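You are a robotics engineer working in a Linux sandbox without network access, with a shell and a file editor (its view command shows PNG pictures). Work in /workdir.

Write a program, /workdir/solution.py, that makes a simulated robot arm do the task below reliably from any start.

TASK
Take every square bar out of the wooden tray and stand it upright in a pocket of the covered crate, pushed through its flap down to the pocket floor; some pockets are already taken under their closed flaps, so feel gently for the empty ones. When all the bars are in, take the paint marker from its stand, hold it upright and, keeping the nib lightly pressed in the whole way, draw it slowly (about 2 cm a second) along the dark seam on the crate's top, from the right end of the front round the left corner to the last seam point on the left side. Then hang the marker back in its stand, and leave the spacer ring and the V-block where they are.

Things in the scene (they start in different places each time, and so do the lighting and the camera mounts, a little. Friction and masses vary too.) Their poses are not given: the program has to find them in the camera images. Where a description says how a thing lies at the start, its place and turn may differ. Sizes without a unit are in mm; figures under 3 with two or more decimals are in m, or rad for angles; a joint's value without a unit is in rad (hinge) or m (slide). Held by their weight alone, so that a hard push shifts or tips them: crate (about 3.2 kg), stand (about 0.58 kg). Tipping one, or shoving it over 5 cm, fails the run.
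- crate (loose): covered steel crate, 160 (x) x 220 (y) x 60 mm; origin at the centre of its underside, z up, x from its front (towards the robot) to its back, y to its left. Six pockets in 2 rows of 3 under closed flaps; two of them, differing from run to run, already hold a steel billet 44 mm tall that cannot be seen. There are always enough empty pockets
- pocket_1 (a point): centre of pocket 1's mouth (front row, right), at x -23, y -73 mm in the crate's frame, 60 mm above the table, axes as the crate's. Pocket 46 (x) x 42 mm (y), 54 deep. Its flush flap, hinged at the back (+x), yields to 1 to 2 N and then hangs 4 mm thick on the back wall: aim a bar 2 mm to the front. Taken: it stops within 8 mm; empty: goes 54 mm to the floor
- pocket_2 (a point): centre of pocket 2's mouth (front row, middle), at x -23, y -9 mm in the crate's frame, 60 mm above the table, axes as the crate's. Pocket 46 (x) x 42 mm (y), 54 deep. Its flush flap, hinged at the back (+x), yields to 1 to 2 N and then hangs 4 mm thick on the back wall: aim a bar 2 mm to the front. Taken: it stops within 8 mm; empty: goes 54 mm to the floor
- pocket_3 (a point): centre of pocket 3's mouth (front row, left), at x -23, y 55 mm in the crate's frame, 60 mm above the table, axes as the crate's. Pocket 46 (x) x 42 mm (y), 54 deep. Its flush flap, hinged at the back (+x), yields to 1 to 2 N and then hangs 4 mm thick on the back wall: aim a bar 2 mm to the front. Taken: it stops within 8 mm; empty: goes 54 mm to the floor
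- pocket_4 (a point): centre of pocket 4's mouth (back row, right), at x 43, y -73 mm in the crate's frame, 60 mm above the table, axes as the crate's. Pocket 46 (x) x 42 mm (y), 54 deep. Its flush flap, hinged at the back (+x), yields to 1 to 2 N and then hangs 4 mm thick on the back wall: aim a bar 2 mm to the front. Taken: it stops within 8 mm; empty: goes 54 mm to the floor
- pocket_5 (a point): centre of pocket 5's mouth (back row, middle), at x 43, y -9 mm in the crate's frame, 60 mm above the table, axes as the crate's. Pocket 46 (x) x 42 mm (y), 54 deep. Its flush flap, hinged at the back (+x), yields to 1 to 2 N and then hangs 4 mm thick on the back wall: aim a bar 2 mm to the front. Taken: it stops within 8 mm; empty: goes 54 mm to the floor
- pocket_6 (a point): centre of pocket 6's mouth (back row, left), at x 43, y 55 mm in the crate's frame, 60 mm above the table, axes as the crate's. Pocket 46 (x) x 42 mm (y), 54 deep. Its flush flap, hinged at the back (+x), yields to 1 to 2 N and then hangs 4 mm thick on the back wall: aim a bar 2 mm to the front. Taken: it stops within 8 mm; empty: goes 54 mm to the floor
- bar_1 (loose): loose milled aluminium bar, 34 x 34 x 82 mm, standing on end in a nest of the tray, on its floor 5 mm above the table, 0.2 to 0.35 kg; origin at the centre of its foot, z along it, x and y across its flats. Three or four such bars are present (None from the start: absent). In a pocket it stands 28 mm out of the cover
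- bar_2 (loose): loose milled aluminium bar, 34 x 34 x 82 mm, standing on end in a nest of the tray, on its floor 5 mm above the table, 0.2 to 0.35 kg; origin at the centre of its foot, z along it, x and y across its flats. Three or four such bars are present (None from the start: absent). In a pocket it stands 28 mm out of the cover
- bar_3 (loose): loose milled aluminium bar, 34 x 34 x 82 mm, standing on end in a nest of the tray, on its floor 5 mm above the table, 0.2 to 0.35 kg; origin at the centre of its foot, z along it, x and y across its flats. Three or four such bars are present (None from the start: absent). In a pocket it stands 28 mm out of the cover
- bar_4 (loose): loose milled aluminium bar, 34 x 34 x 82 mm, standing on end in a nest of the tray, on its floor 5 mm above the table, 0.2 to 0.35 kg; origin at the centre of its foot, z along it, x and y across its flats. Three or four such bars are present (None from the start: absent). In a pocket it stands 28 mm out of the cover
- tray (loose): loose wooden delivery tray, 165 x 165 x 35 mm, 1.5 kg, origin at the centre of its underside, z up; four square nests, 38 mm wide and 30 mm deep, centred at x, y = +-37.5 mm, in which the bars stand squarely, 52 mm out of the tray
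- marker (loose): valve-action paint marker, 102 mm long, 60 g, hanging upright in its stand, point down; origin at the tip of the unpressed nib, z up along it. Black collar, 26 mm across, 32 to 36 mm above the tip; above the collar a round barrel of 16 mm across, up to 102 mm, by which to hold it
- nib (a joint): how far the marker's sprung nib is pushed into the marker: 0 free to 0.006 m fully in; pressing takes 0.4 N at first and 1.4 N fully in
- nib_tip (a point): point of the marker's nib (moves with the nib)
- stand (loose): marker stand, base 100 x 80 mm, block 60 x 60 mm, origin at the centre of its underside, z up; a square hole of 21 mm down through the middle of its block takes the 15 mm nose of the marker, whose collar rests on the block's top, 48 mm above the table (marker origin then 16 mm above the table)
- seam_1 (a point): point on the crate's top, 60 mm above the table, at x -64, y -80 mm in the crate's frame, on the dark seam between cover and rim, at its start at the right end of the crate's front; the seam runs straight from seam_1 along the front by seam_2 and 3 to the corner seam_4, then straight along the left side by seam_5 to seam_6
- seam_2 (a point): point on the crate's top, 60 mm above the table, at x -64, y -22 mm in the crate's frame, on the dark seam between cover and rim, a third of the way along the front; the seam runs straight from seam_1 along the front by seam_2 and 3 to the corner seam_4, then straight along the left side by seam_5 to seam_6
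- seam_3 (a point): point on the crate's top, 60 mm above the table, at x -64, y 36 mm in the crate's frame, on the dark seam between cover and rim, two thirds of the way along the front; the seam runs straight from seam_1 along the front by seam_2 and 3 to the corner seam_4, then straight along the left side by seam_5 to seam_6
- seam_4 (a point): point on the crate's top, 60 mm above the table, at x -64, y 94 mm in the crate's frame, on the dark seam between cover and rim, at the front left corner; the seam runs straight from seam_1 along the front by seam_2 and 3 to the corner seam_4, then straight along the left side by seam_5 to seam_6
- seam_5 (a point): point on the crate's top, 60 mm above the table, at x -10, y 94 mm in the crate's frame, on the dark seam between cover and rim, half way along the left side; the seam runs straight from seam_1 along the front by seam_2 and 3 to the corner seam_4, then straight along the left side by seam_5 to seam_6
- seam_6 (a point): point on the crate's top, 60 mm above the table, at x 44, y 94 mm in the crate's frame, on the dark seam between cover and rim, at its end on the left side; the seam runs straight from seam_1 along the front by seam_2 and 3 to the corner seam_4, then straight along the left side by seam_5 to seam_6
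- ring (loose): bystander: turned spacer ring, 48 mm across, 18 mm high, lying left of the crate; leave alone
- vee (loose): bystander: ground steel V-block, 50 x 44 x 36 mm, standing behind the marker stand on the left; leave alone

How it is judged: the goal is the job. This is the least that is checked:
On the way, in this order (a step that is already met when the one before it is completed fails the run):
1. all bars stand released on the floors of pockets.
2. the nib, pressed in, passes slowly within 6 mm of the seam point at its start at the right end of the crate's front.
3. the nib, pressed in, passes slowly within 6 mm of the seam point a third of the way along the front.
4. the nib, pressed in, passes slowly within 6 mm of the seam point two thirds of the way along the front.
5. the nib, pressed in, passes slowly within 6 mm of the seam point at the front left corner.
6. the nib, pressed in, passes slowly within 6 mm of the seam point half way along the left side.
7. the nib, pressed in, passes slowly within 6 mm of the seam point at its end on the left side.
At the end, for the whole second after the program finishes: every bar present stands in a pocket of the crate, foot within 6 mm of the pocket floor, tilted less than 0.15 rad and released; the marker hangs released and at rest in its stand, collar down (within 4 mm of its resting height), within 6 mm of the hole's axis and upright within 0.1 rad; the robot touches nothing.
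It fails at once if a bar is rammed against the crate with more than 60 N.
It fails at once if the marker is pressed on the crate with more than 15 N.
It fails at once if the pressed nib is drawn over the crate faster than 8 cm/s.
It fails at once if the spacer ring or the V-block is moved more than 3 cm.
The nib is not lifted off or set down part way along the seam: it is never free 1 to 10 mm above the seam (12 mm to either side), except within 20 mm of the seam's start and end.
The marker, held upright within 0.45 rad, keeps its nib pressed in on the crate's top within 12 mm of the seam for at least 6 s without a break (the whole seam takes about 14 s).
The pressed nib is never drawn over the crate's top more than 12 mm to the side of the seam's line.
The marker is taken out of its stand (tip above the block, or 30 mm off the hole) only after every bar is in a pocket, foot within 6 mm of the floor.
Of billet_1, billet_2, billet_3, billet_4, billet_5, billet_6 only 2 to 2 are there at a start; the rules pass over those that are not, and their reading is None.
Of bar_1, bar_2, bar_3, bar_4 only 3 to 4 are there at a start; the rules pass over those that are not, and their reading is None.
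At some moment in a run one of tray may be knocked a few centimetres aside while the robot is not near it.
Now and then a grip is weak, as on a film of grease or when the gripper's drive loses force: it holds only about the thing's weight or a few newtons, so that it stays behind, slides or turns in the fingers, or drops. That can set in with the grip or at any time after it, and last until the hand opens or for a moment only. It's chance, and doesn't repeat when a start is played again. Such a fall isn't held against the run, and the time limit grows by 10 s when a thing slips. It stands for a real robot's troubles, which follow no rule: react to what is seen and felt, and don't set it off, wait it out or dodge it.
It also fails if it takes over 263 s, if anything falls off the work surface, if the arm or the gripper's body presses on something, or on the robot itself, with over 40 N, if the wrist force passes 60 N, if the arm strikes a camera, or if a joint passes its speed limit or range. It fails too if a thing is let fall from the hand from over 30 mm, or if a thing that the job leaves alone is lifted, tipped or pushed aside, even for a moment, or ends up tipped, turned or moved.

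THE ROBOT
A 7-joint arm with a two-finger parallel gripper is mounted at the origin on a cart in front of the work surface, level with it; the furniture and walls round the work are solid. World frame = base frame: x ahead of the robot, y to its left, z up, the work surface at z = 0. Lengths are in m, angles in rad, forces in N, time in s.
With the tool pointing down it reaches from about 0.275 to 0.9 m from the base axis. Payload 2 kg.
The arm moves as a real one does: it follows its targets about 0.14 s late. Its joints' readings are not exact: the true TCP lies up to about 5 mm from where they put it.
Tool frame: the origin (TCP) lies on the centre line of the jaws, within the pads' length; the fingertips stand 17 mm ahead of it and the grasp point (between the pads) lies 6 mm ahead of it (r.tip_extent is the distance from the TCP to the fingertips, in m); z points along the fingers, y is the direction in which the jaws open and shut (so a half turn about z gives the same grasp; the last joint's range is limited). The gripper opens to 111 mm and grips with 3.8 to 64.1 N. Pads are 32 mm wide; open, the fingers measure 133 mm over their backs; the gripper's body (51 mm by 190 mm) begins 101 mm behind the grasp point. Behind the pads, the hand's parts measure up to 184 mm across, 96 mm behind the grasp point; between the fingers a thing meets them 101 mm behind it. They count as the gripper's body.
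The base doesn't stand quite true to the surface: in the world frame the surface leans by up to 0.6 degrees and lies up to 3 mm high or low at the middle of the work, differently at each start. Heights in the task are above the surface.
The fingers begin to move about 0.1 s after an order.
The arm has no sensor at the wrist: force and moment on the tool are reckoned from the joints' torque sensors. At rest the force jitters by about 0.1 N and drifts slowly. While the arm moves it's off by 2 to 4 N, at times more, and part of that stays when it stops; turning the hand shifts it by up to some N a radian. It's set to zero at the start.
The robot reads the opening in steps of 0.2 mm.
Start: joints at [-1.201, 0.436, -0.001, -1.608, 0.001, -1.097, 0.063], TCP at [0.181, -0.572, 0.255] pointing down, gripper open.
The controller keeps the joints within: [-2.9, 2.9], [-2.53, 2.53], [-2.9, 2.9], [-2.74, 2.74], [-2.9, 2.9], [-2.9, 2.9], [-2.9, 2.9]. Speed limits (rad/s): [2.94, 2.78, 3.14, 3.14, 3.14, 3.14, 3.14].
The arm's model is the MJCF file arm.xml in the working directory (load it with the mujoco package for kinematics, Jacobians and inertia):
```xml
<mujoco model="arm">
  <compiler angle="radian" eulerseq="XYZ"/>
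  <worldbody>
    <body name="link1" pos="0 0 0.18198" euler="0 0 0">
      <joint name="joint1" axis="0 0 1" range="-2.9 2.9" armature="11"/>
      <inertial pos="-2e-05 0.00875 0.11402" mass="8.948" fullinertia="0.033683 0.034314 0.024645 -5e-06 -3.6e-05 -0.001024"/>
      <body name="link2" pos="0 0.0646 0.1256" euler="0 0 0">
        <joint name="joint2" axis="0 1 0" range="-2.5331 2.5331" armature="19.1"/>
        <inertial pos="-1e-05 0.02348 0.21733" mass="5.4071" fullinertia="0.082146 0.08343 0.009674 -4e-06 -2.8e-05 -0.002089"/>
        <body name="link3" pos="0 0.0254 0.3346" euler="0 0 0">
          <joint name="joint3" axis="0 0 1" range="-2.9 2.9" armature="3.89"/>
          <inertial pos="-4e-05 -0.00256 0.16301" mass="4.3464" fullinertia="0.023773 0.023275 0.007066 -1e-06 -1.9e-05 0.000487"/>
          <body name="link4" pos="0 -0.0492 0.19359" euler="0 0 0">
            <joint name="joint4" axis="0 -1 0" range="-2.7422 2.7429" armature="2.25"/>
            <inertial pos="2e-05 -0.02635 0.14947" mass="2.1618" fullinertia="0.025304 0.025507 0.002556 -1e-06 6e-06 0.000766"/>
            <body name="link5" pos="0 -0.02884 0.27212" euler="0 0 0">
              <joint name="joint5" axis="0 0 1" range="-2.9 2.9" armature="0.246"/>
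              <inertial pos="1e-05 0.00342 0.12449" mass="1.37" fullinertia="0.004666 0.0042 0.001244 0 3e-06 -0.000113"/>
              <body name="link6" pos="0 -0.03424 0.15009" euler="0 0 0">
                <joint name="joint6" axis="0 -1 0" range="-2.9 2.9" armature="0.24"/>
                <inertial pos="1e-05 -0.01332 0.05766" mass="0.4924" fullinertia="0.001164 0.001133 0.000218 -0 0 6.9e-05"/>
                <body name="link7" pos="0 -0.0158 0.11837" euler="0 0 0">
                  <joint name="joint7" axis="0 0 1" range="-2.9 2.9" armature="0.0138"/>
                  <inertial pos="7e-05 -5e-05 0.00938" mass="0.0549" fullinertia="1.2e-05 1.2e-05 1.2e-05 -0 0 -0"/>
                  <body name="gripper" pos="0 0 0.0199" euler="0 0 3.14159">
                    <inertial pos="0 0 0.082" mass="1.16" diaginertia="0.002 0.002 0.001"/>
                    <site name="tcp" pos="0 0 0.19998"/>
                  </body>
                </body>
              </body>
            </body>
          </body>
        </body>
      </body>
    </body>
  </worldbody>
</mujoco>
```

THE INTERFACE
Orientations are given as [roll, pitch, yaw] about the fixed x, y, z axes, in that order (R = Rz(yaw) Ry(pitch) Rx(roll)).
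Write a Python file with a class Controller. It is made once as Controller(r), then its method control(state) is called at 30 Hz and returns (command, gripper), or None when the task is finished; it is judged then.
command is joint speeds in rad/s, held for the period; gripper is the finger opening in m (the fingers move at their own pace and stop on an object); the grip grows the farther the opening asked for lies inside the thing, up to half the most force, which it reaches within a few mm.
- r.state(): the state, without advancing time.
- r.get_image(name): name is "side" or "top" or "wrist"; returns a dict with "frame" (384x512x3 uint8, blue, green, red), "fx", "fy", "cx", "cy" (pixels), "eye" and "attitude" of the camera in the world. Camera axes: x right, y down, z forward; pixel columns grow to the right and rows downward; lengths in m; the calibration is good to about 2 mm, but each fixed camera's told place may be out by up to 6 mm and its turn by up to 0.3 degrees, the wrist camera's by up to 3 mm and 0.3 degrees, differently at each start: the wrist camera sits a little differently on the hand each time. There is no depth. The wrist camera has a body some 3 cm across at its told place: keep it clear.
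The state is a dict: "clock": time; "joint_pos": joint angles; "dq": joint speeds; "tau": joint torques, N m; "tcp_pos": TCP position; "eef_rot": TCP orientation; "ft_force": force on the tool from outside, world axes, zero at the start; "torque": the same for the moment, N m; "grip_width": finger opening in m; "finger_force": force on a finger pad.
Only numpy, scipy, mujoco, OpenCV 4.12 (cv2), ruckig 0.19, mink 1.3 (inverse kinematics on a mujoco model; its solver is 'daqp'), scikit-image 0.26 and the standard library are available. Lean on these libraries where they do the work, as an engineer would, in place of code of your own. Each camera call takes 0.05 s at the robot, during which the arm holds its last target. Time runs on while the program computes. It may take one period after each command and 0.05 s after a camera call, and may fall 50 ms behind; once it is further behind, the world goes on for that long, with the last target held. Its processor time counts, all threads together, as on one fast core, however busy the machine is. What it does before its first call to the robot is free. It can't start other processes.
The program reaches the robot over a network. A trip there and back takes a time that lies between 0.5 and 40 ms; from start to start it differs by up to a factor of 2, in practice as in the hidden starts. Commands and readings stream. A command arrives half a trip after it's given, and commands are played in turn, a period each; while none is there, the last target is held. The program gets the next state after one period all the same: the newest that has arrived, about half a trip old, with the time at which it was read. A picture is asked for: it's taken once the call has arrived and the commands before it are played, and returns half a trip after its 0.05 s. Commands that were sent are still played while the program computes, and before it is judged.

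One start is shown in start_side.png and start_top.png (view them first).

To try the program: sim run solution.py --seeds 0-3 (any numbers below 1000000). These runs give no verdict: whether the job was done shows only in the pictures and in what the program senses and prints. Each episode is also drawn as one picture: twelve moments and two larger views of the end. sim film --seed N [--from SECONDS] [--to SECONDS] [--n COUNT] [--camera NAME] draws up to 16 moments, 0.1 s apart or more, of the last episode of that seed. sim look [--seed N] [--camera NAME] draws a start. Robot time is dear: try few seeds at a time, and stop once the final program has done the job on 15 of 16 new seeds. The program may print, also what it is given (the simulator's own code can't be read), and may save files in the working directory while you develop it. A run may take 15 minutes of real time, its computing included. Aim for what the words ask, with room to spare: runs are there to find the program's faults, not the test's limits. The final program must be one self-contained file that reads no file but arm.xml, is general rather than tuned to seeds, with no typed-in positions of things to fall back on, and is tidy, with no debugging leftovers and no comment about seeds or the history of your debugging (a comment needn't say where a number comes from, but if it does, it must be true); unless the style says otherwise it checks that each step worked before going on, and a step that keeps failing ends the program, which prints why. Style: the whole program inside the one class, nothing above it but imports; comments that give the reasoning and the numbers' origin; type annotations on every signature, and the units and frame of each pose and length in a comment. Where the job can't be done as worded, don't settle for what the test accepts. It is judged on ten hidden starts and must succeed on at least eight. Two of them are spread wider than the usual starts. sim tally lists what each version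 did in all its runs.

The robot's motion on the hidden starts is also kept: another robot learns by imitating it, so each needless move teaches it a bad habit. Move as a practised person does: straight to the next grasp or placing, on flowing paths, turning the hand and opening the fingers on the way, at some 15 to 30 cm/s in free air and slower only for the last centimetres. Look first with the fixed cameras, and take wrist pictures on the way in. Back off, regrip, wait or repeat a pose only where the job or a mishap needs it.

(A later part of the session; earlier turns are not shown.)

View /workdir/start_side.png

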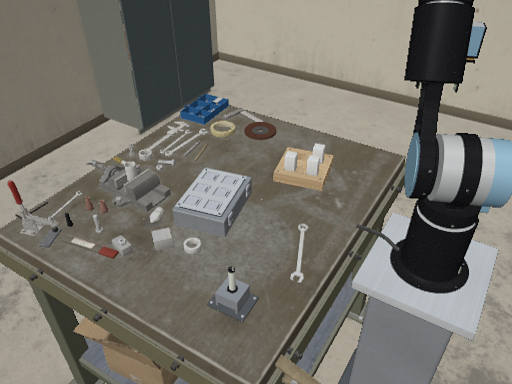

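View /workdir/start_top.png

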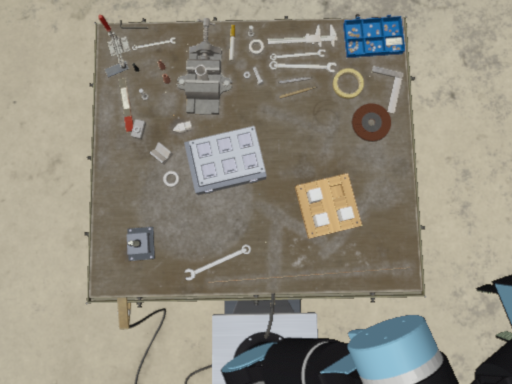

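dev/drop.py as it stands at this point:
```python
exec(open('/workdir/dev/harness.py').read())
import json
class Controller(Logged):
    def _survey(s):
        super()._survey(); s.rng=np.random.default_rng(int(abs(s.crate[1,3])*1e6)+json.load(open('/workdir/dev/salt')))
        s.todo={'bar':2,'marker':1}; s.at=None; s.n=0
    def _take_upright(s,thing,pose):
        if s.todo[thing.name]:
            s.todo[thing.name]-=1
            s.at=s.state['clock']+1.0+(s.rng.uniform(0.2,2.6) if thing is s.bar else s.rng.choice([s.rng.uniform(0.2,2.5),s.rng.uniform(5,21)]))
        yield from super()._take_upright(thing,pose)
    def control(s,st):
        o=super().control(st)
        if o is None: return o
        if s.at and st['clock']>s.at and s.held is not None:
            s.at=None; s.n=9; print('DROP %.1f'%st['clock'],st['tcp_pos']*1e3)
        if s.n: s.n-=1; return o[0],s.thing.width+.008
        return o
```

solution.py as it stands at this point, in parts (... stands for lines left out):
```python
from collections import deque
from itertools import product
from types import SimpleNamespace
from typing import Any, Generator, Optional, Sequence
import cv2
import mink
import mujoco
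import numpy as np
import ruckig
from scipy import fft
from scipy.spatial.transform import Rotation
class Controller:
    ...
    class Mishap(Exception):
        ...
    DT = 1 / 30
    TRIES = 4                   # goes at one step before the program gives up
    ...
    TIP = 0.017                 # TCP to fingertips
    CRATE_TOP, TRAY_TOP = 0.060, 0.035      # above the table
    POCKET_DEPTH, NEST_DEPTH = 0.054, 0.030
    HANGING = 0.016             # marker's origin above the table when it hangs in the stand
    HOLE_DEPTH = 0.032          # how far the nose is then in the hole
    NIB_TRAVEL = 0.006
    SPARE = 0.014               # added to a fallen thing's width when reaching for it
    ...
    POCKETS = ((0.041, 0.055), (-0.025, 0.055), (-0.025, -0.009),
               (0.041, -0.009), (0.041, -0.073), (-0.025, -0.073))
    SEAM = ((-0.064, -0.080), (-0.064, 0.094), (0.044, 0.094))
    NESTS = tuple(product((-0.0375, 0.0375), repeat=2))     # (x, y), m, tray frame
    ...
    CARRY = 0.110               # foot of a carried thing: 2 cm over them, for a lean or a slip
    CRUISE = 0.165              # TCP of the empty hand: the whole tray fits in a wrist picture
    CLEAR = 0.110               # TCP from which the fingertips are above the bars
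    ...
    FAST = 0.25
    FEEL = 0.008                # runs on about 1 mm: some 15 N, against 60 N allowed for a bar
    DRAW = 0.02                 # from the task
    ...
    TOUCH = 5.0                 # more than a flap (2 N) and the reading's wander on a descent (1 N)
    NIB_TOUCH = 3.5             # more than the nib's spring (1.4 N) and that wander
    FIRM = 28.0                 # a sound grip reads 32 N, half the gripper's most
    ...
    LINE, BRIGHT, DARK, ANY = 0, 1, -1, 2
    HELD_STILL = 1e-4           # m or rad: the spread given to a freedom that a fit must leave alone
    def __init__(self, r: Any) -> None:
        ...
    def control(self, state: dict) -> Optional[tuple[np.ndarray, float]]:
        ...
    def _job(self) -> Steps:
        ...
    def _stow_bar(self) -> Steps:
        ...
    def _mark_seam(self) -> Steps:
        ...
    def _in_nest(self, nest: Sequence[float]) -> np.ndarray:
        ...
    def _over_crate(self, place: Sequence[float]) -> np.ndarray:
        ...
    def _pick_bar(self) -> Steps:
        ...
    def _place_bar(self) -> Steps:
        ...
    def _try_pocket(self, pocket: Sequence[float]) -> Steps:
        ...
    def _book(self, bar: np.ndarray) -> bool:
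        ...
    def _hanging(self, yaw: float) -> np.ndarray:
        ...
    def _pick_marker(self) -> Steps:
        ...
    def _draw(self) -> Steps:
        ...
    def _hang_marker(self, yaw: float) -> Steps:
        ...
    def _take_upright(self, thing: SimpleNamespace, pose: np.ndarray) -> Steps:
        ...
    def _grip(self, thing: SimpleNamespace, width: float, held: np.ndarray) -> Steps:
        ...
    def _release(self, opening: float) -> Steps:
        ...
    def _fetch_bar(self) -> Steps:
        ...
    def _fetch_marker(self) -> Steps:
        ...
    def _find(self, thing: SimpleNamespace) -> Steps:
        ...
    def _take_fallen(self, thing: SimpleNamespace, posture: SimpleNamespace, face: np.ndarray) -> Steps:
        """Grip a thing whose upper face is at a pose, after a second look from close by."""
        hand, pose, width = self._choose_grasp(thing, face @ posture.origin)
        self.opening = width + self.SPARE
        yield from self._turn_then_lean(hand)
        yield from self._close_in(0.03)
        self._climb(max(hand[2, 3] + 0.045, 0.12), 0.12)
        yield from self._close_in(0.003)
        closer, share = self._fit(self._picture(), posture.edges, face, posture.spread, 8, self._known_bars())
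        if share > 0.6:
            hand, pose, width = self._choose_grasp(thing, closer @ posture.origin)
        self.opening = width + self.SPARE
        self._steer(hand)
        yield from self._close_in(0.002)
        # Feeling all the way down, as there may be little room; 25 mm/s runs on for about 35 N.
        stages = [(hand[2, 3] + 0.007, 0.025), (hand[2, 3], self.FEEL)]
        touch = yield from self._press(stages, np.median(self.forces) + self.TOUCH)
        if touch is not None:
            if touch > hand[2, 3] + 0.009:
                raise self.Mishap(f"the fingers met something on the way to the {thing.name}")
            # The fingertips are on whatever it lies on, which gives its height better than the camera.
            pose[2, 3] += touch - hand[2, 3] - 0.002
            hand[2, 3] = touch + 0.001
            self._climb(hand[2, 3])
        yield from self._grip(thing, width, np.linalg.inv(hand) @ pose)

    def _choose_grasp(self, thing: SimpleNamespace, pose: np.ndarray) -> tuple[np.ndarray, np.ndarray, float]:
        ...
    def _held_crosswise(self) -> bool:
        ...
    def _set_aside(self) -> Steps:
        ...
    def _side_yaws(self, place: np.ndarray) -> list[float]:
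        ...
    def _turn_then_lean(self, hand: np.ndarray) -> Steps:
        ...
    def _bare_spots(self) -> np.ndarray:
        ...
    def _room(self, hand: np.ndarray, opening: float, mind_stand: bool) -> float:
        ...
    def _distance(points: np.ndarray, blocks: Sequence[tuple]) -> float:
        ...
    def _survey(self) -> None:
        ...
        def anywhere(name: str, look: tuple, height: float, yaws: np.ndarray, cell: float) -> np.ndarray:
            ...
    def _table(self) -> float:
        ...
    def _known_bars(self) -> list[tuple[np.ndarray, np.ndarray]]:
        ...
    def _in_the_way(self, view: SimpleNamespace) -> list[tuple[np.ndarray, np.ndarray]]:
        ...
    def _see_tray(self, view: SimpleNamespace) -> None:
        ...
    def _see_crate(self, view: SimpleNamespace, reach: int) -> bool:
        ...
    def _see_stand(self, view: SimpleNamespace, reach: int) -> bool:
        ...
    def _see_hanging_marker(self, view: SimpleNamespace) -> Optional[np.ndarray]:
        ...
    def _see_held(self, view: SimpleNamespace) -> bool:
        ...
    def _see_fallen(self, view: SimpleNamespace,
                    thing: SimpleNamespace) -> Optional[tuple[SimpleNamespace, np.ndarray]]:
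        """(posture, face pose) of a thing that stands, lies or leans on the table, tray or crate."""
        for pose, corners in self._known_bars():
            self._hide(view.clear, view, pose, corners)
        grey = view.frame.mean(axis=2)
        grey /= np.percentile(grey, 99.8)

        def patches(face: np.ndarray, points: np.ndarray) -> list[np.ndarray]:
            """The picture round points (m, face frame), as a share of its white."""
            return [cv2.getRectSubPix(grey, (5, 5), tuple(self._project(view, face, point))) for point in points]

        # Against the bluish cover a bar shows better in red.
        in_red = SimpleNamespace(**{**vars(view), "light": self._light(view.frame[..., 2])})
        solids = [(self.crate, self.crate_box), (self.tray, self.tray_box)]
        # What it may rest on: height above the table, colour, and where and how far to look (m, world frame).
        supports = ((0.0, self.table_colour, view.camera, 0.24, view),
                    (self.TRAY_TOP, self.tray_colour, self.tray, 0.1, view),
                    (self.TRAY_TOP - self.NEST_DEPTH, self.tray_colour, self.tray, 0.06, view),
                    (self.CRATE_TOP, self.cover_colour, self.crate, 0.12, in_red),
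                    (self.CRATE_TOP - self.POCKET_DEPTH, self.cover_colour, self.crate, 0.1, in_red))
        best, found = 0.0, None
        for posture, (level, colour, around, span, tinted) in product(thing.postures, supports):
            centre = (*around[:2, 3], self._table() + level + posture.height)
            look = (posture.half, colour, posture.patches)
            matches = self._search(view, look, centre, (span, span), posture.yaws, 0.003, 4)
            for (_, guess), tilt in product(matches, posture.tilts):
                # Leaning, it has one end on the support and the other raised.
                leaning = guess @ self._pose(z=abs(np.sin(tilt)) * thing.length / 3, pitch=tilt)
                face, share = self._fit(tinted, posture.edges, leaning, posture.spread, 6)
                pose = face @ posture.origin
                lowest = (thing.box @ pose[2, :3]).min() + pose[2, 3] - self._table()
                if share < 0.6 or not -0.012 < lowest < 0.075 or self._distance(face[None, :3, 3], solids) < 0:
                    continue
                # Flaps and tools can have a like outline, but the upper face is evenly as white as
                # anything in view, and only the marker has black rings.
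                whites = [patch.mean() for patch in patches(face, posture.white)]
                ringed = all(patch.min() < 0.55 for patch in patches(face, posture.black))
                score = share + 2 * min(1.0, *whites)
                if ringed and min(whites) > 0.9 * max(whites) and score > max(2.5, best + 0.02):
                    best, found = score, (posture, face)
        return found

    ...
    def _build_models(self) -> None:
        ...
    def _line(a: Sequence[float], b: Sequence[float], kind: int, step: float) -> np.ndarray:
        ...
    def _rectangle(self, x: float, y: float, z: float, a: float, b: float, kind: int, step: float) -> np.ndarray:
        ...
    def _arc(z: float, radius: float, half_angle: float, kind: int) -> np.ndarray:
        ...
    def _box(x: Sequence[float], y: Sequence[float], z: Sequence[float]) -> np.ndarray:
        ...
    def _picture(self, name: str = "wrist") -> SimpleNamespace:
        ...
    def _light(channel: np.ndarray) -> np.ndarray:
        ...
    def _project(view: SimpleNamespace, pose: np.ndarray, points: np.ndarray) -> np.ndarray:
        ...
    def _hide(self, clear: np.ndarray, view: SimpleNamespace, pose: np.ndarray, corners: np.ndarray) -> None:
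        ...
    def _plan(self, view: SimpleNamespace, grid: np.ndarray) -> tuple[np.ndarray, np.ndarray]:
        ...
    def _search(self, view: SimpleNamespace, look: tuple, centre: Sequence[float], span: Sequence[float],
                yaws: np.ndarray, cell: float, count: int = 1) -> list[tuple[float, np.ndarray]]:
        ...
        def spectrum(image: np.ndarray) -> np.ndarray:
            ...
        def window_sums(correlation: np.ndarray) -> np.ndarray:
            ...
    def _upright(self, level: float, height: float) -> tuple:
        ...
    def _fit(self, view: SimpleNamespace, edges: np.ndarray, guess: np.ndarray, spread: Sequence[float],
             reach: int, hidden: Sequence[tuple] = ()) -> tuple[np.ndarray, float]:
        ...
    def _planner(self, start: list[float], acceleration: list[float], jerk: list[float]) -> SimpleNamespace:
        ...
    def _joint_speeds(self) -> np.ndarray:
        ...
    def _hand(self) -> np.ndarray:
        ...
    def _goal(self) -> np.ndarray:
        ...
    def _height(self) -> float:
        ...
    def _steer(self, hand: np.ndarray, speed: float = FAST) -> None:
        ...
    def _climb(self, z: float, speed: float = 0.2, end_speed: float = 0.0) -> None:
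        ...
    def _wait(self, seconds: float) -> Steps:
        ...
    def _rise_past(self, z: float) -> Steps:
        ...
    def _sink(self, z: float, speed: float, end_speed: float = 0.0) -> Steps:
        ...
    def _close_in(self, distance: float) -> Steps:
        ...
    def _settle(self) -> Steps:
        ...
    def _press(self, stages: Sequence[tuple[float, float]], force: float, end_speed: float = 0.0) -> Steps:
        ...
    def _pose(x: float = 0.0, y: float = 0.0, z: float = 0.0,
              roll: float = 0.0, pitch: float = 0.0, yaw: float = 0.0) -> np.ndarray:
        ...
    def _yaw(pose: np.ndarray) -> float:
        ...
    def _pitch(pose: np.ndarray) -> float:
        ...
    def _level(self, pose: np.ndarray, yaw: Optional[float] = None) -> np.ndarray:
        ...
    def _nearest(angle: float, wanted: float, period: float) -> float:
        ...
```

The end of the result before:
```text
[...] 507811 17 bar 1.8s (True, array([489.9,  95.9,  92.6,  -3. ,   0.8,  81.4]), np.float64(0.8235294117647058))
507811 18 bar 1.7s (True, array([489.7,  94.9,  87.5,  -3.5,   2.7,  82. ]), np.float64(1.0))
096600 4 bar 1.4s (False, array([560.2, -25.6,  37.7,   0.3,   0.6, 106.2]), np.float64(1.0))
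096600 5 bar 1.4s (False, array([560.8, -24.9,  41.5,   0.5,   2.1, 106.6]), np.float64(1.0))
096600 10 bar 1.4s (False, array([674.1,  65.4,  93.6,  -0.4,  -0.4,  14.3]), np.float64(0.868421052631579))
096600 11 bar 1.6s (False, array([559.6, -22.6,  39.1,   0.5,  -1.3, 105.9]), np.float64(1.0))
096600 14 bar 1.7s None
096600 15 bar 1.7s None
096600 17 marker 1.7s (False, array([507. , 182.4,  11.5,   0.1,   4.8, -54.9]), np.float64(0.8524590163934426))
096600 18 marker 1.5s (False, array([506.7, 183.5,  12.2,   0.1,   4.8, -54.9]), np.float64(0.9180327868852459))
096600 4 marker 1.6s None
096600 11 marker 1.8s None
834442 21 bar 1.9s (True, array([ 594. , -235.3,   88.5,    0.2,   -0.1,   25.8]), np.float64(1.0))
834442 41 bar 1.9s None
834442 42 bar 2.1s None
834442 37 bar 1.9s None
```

```bash
cd /workdir; python - <<'E'
exec(open('dev/ed.py').read())
between("        closer, share = self._fit(self._picture(), posture.edges","        self.opening = width + self.SPARE\n        self._steer",'''        posture, face = self._see_fallen(self._picture(), thing) or (posture, face)
        hand, pose, width = self._choose_grasp(thing, face @ posture.origin)
''')
rep("            centre = (*around[:2, 3]","            if 0 < level < 0.01 and not posture.on_end:     # nothing lies in a nest or a pocket\n                continue\n            centre = (*around[:2, 3]")
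save()
E
sim run dev/drop.py --seeds 11-13
```

```text
seed 11: stopped at 146.99 s: the force at the wrist passed 60 N (146.99 s, 3.22 s of it while the program computed)
  peaks (forces smoothed over 0.04 s; joint_speed as a share of its limit): {'wrist_N': 61.32, 'joint_speed': 0.57}
  printed:
    DROP 5.1 [559.9 -36.8 189.5]
    At 5.7 s the bar slipped out of the fingers.
    DROP 38.3 [491.1 -26.  188.5]
    At 38.9 s the bar slipped out of the fingers.
    /workdir/data/r_219298996.pkl
    DROP 131.4 [513.9 109.7 129.5]
    At 132.0 s the marker slipped out of the fingers.
seed 12: ran (28.17 s, 0.98 s of it while the program computed)
  peaks (forces smoothed over 0.04 s; joint_speed as a share of its limit): {'wrist_N': 9.42, 'joint_speed': 0.34}
  printed:
    DROP 5.2 [629.1  14.5 187.4]
    At 5.8 s the bar slipped out of the fingers.
    At 13.0 s the fingers closed without the bar.
    Stopped: the fingers do not open.
    /workdir/data/r_219173646.pkl
seed 13: ran (97.14 s, 1.61 s of it while the program computed)
  peaks (forces smoothed over 0.04 s; joint_speed as a share of its limit): {'wrist_N': 20.15, 'joint_speed': 0.48}
  printed:
    DROP 4.1 [ 479.6 -233.5  189.1]
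    At 4.6 s the bar slipped out of the fingers.
    DROP 41.8 [497.6  55.9 188.1]
    At 42.4 s the bar slipped out of the fingers.
    DROP 84.0 [460.9 133.7 133.2]
    Done: 4 bars stand in the crate, the seam is drawn, the marker is back.
    /workdir/data/r_219441560.pkl
seed 11 drawn, picture: /workdir/pics/film_26_11.png
seed 12 drawn, picture: /workdir/pics/film_26_12.png
seed 13 drawn, picture: /workdir/pics/film_26_13.png
3 run
```

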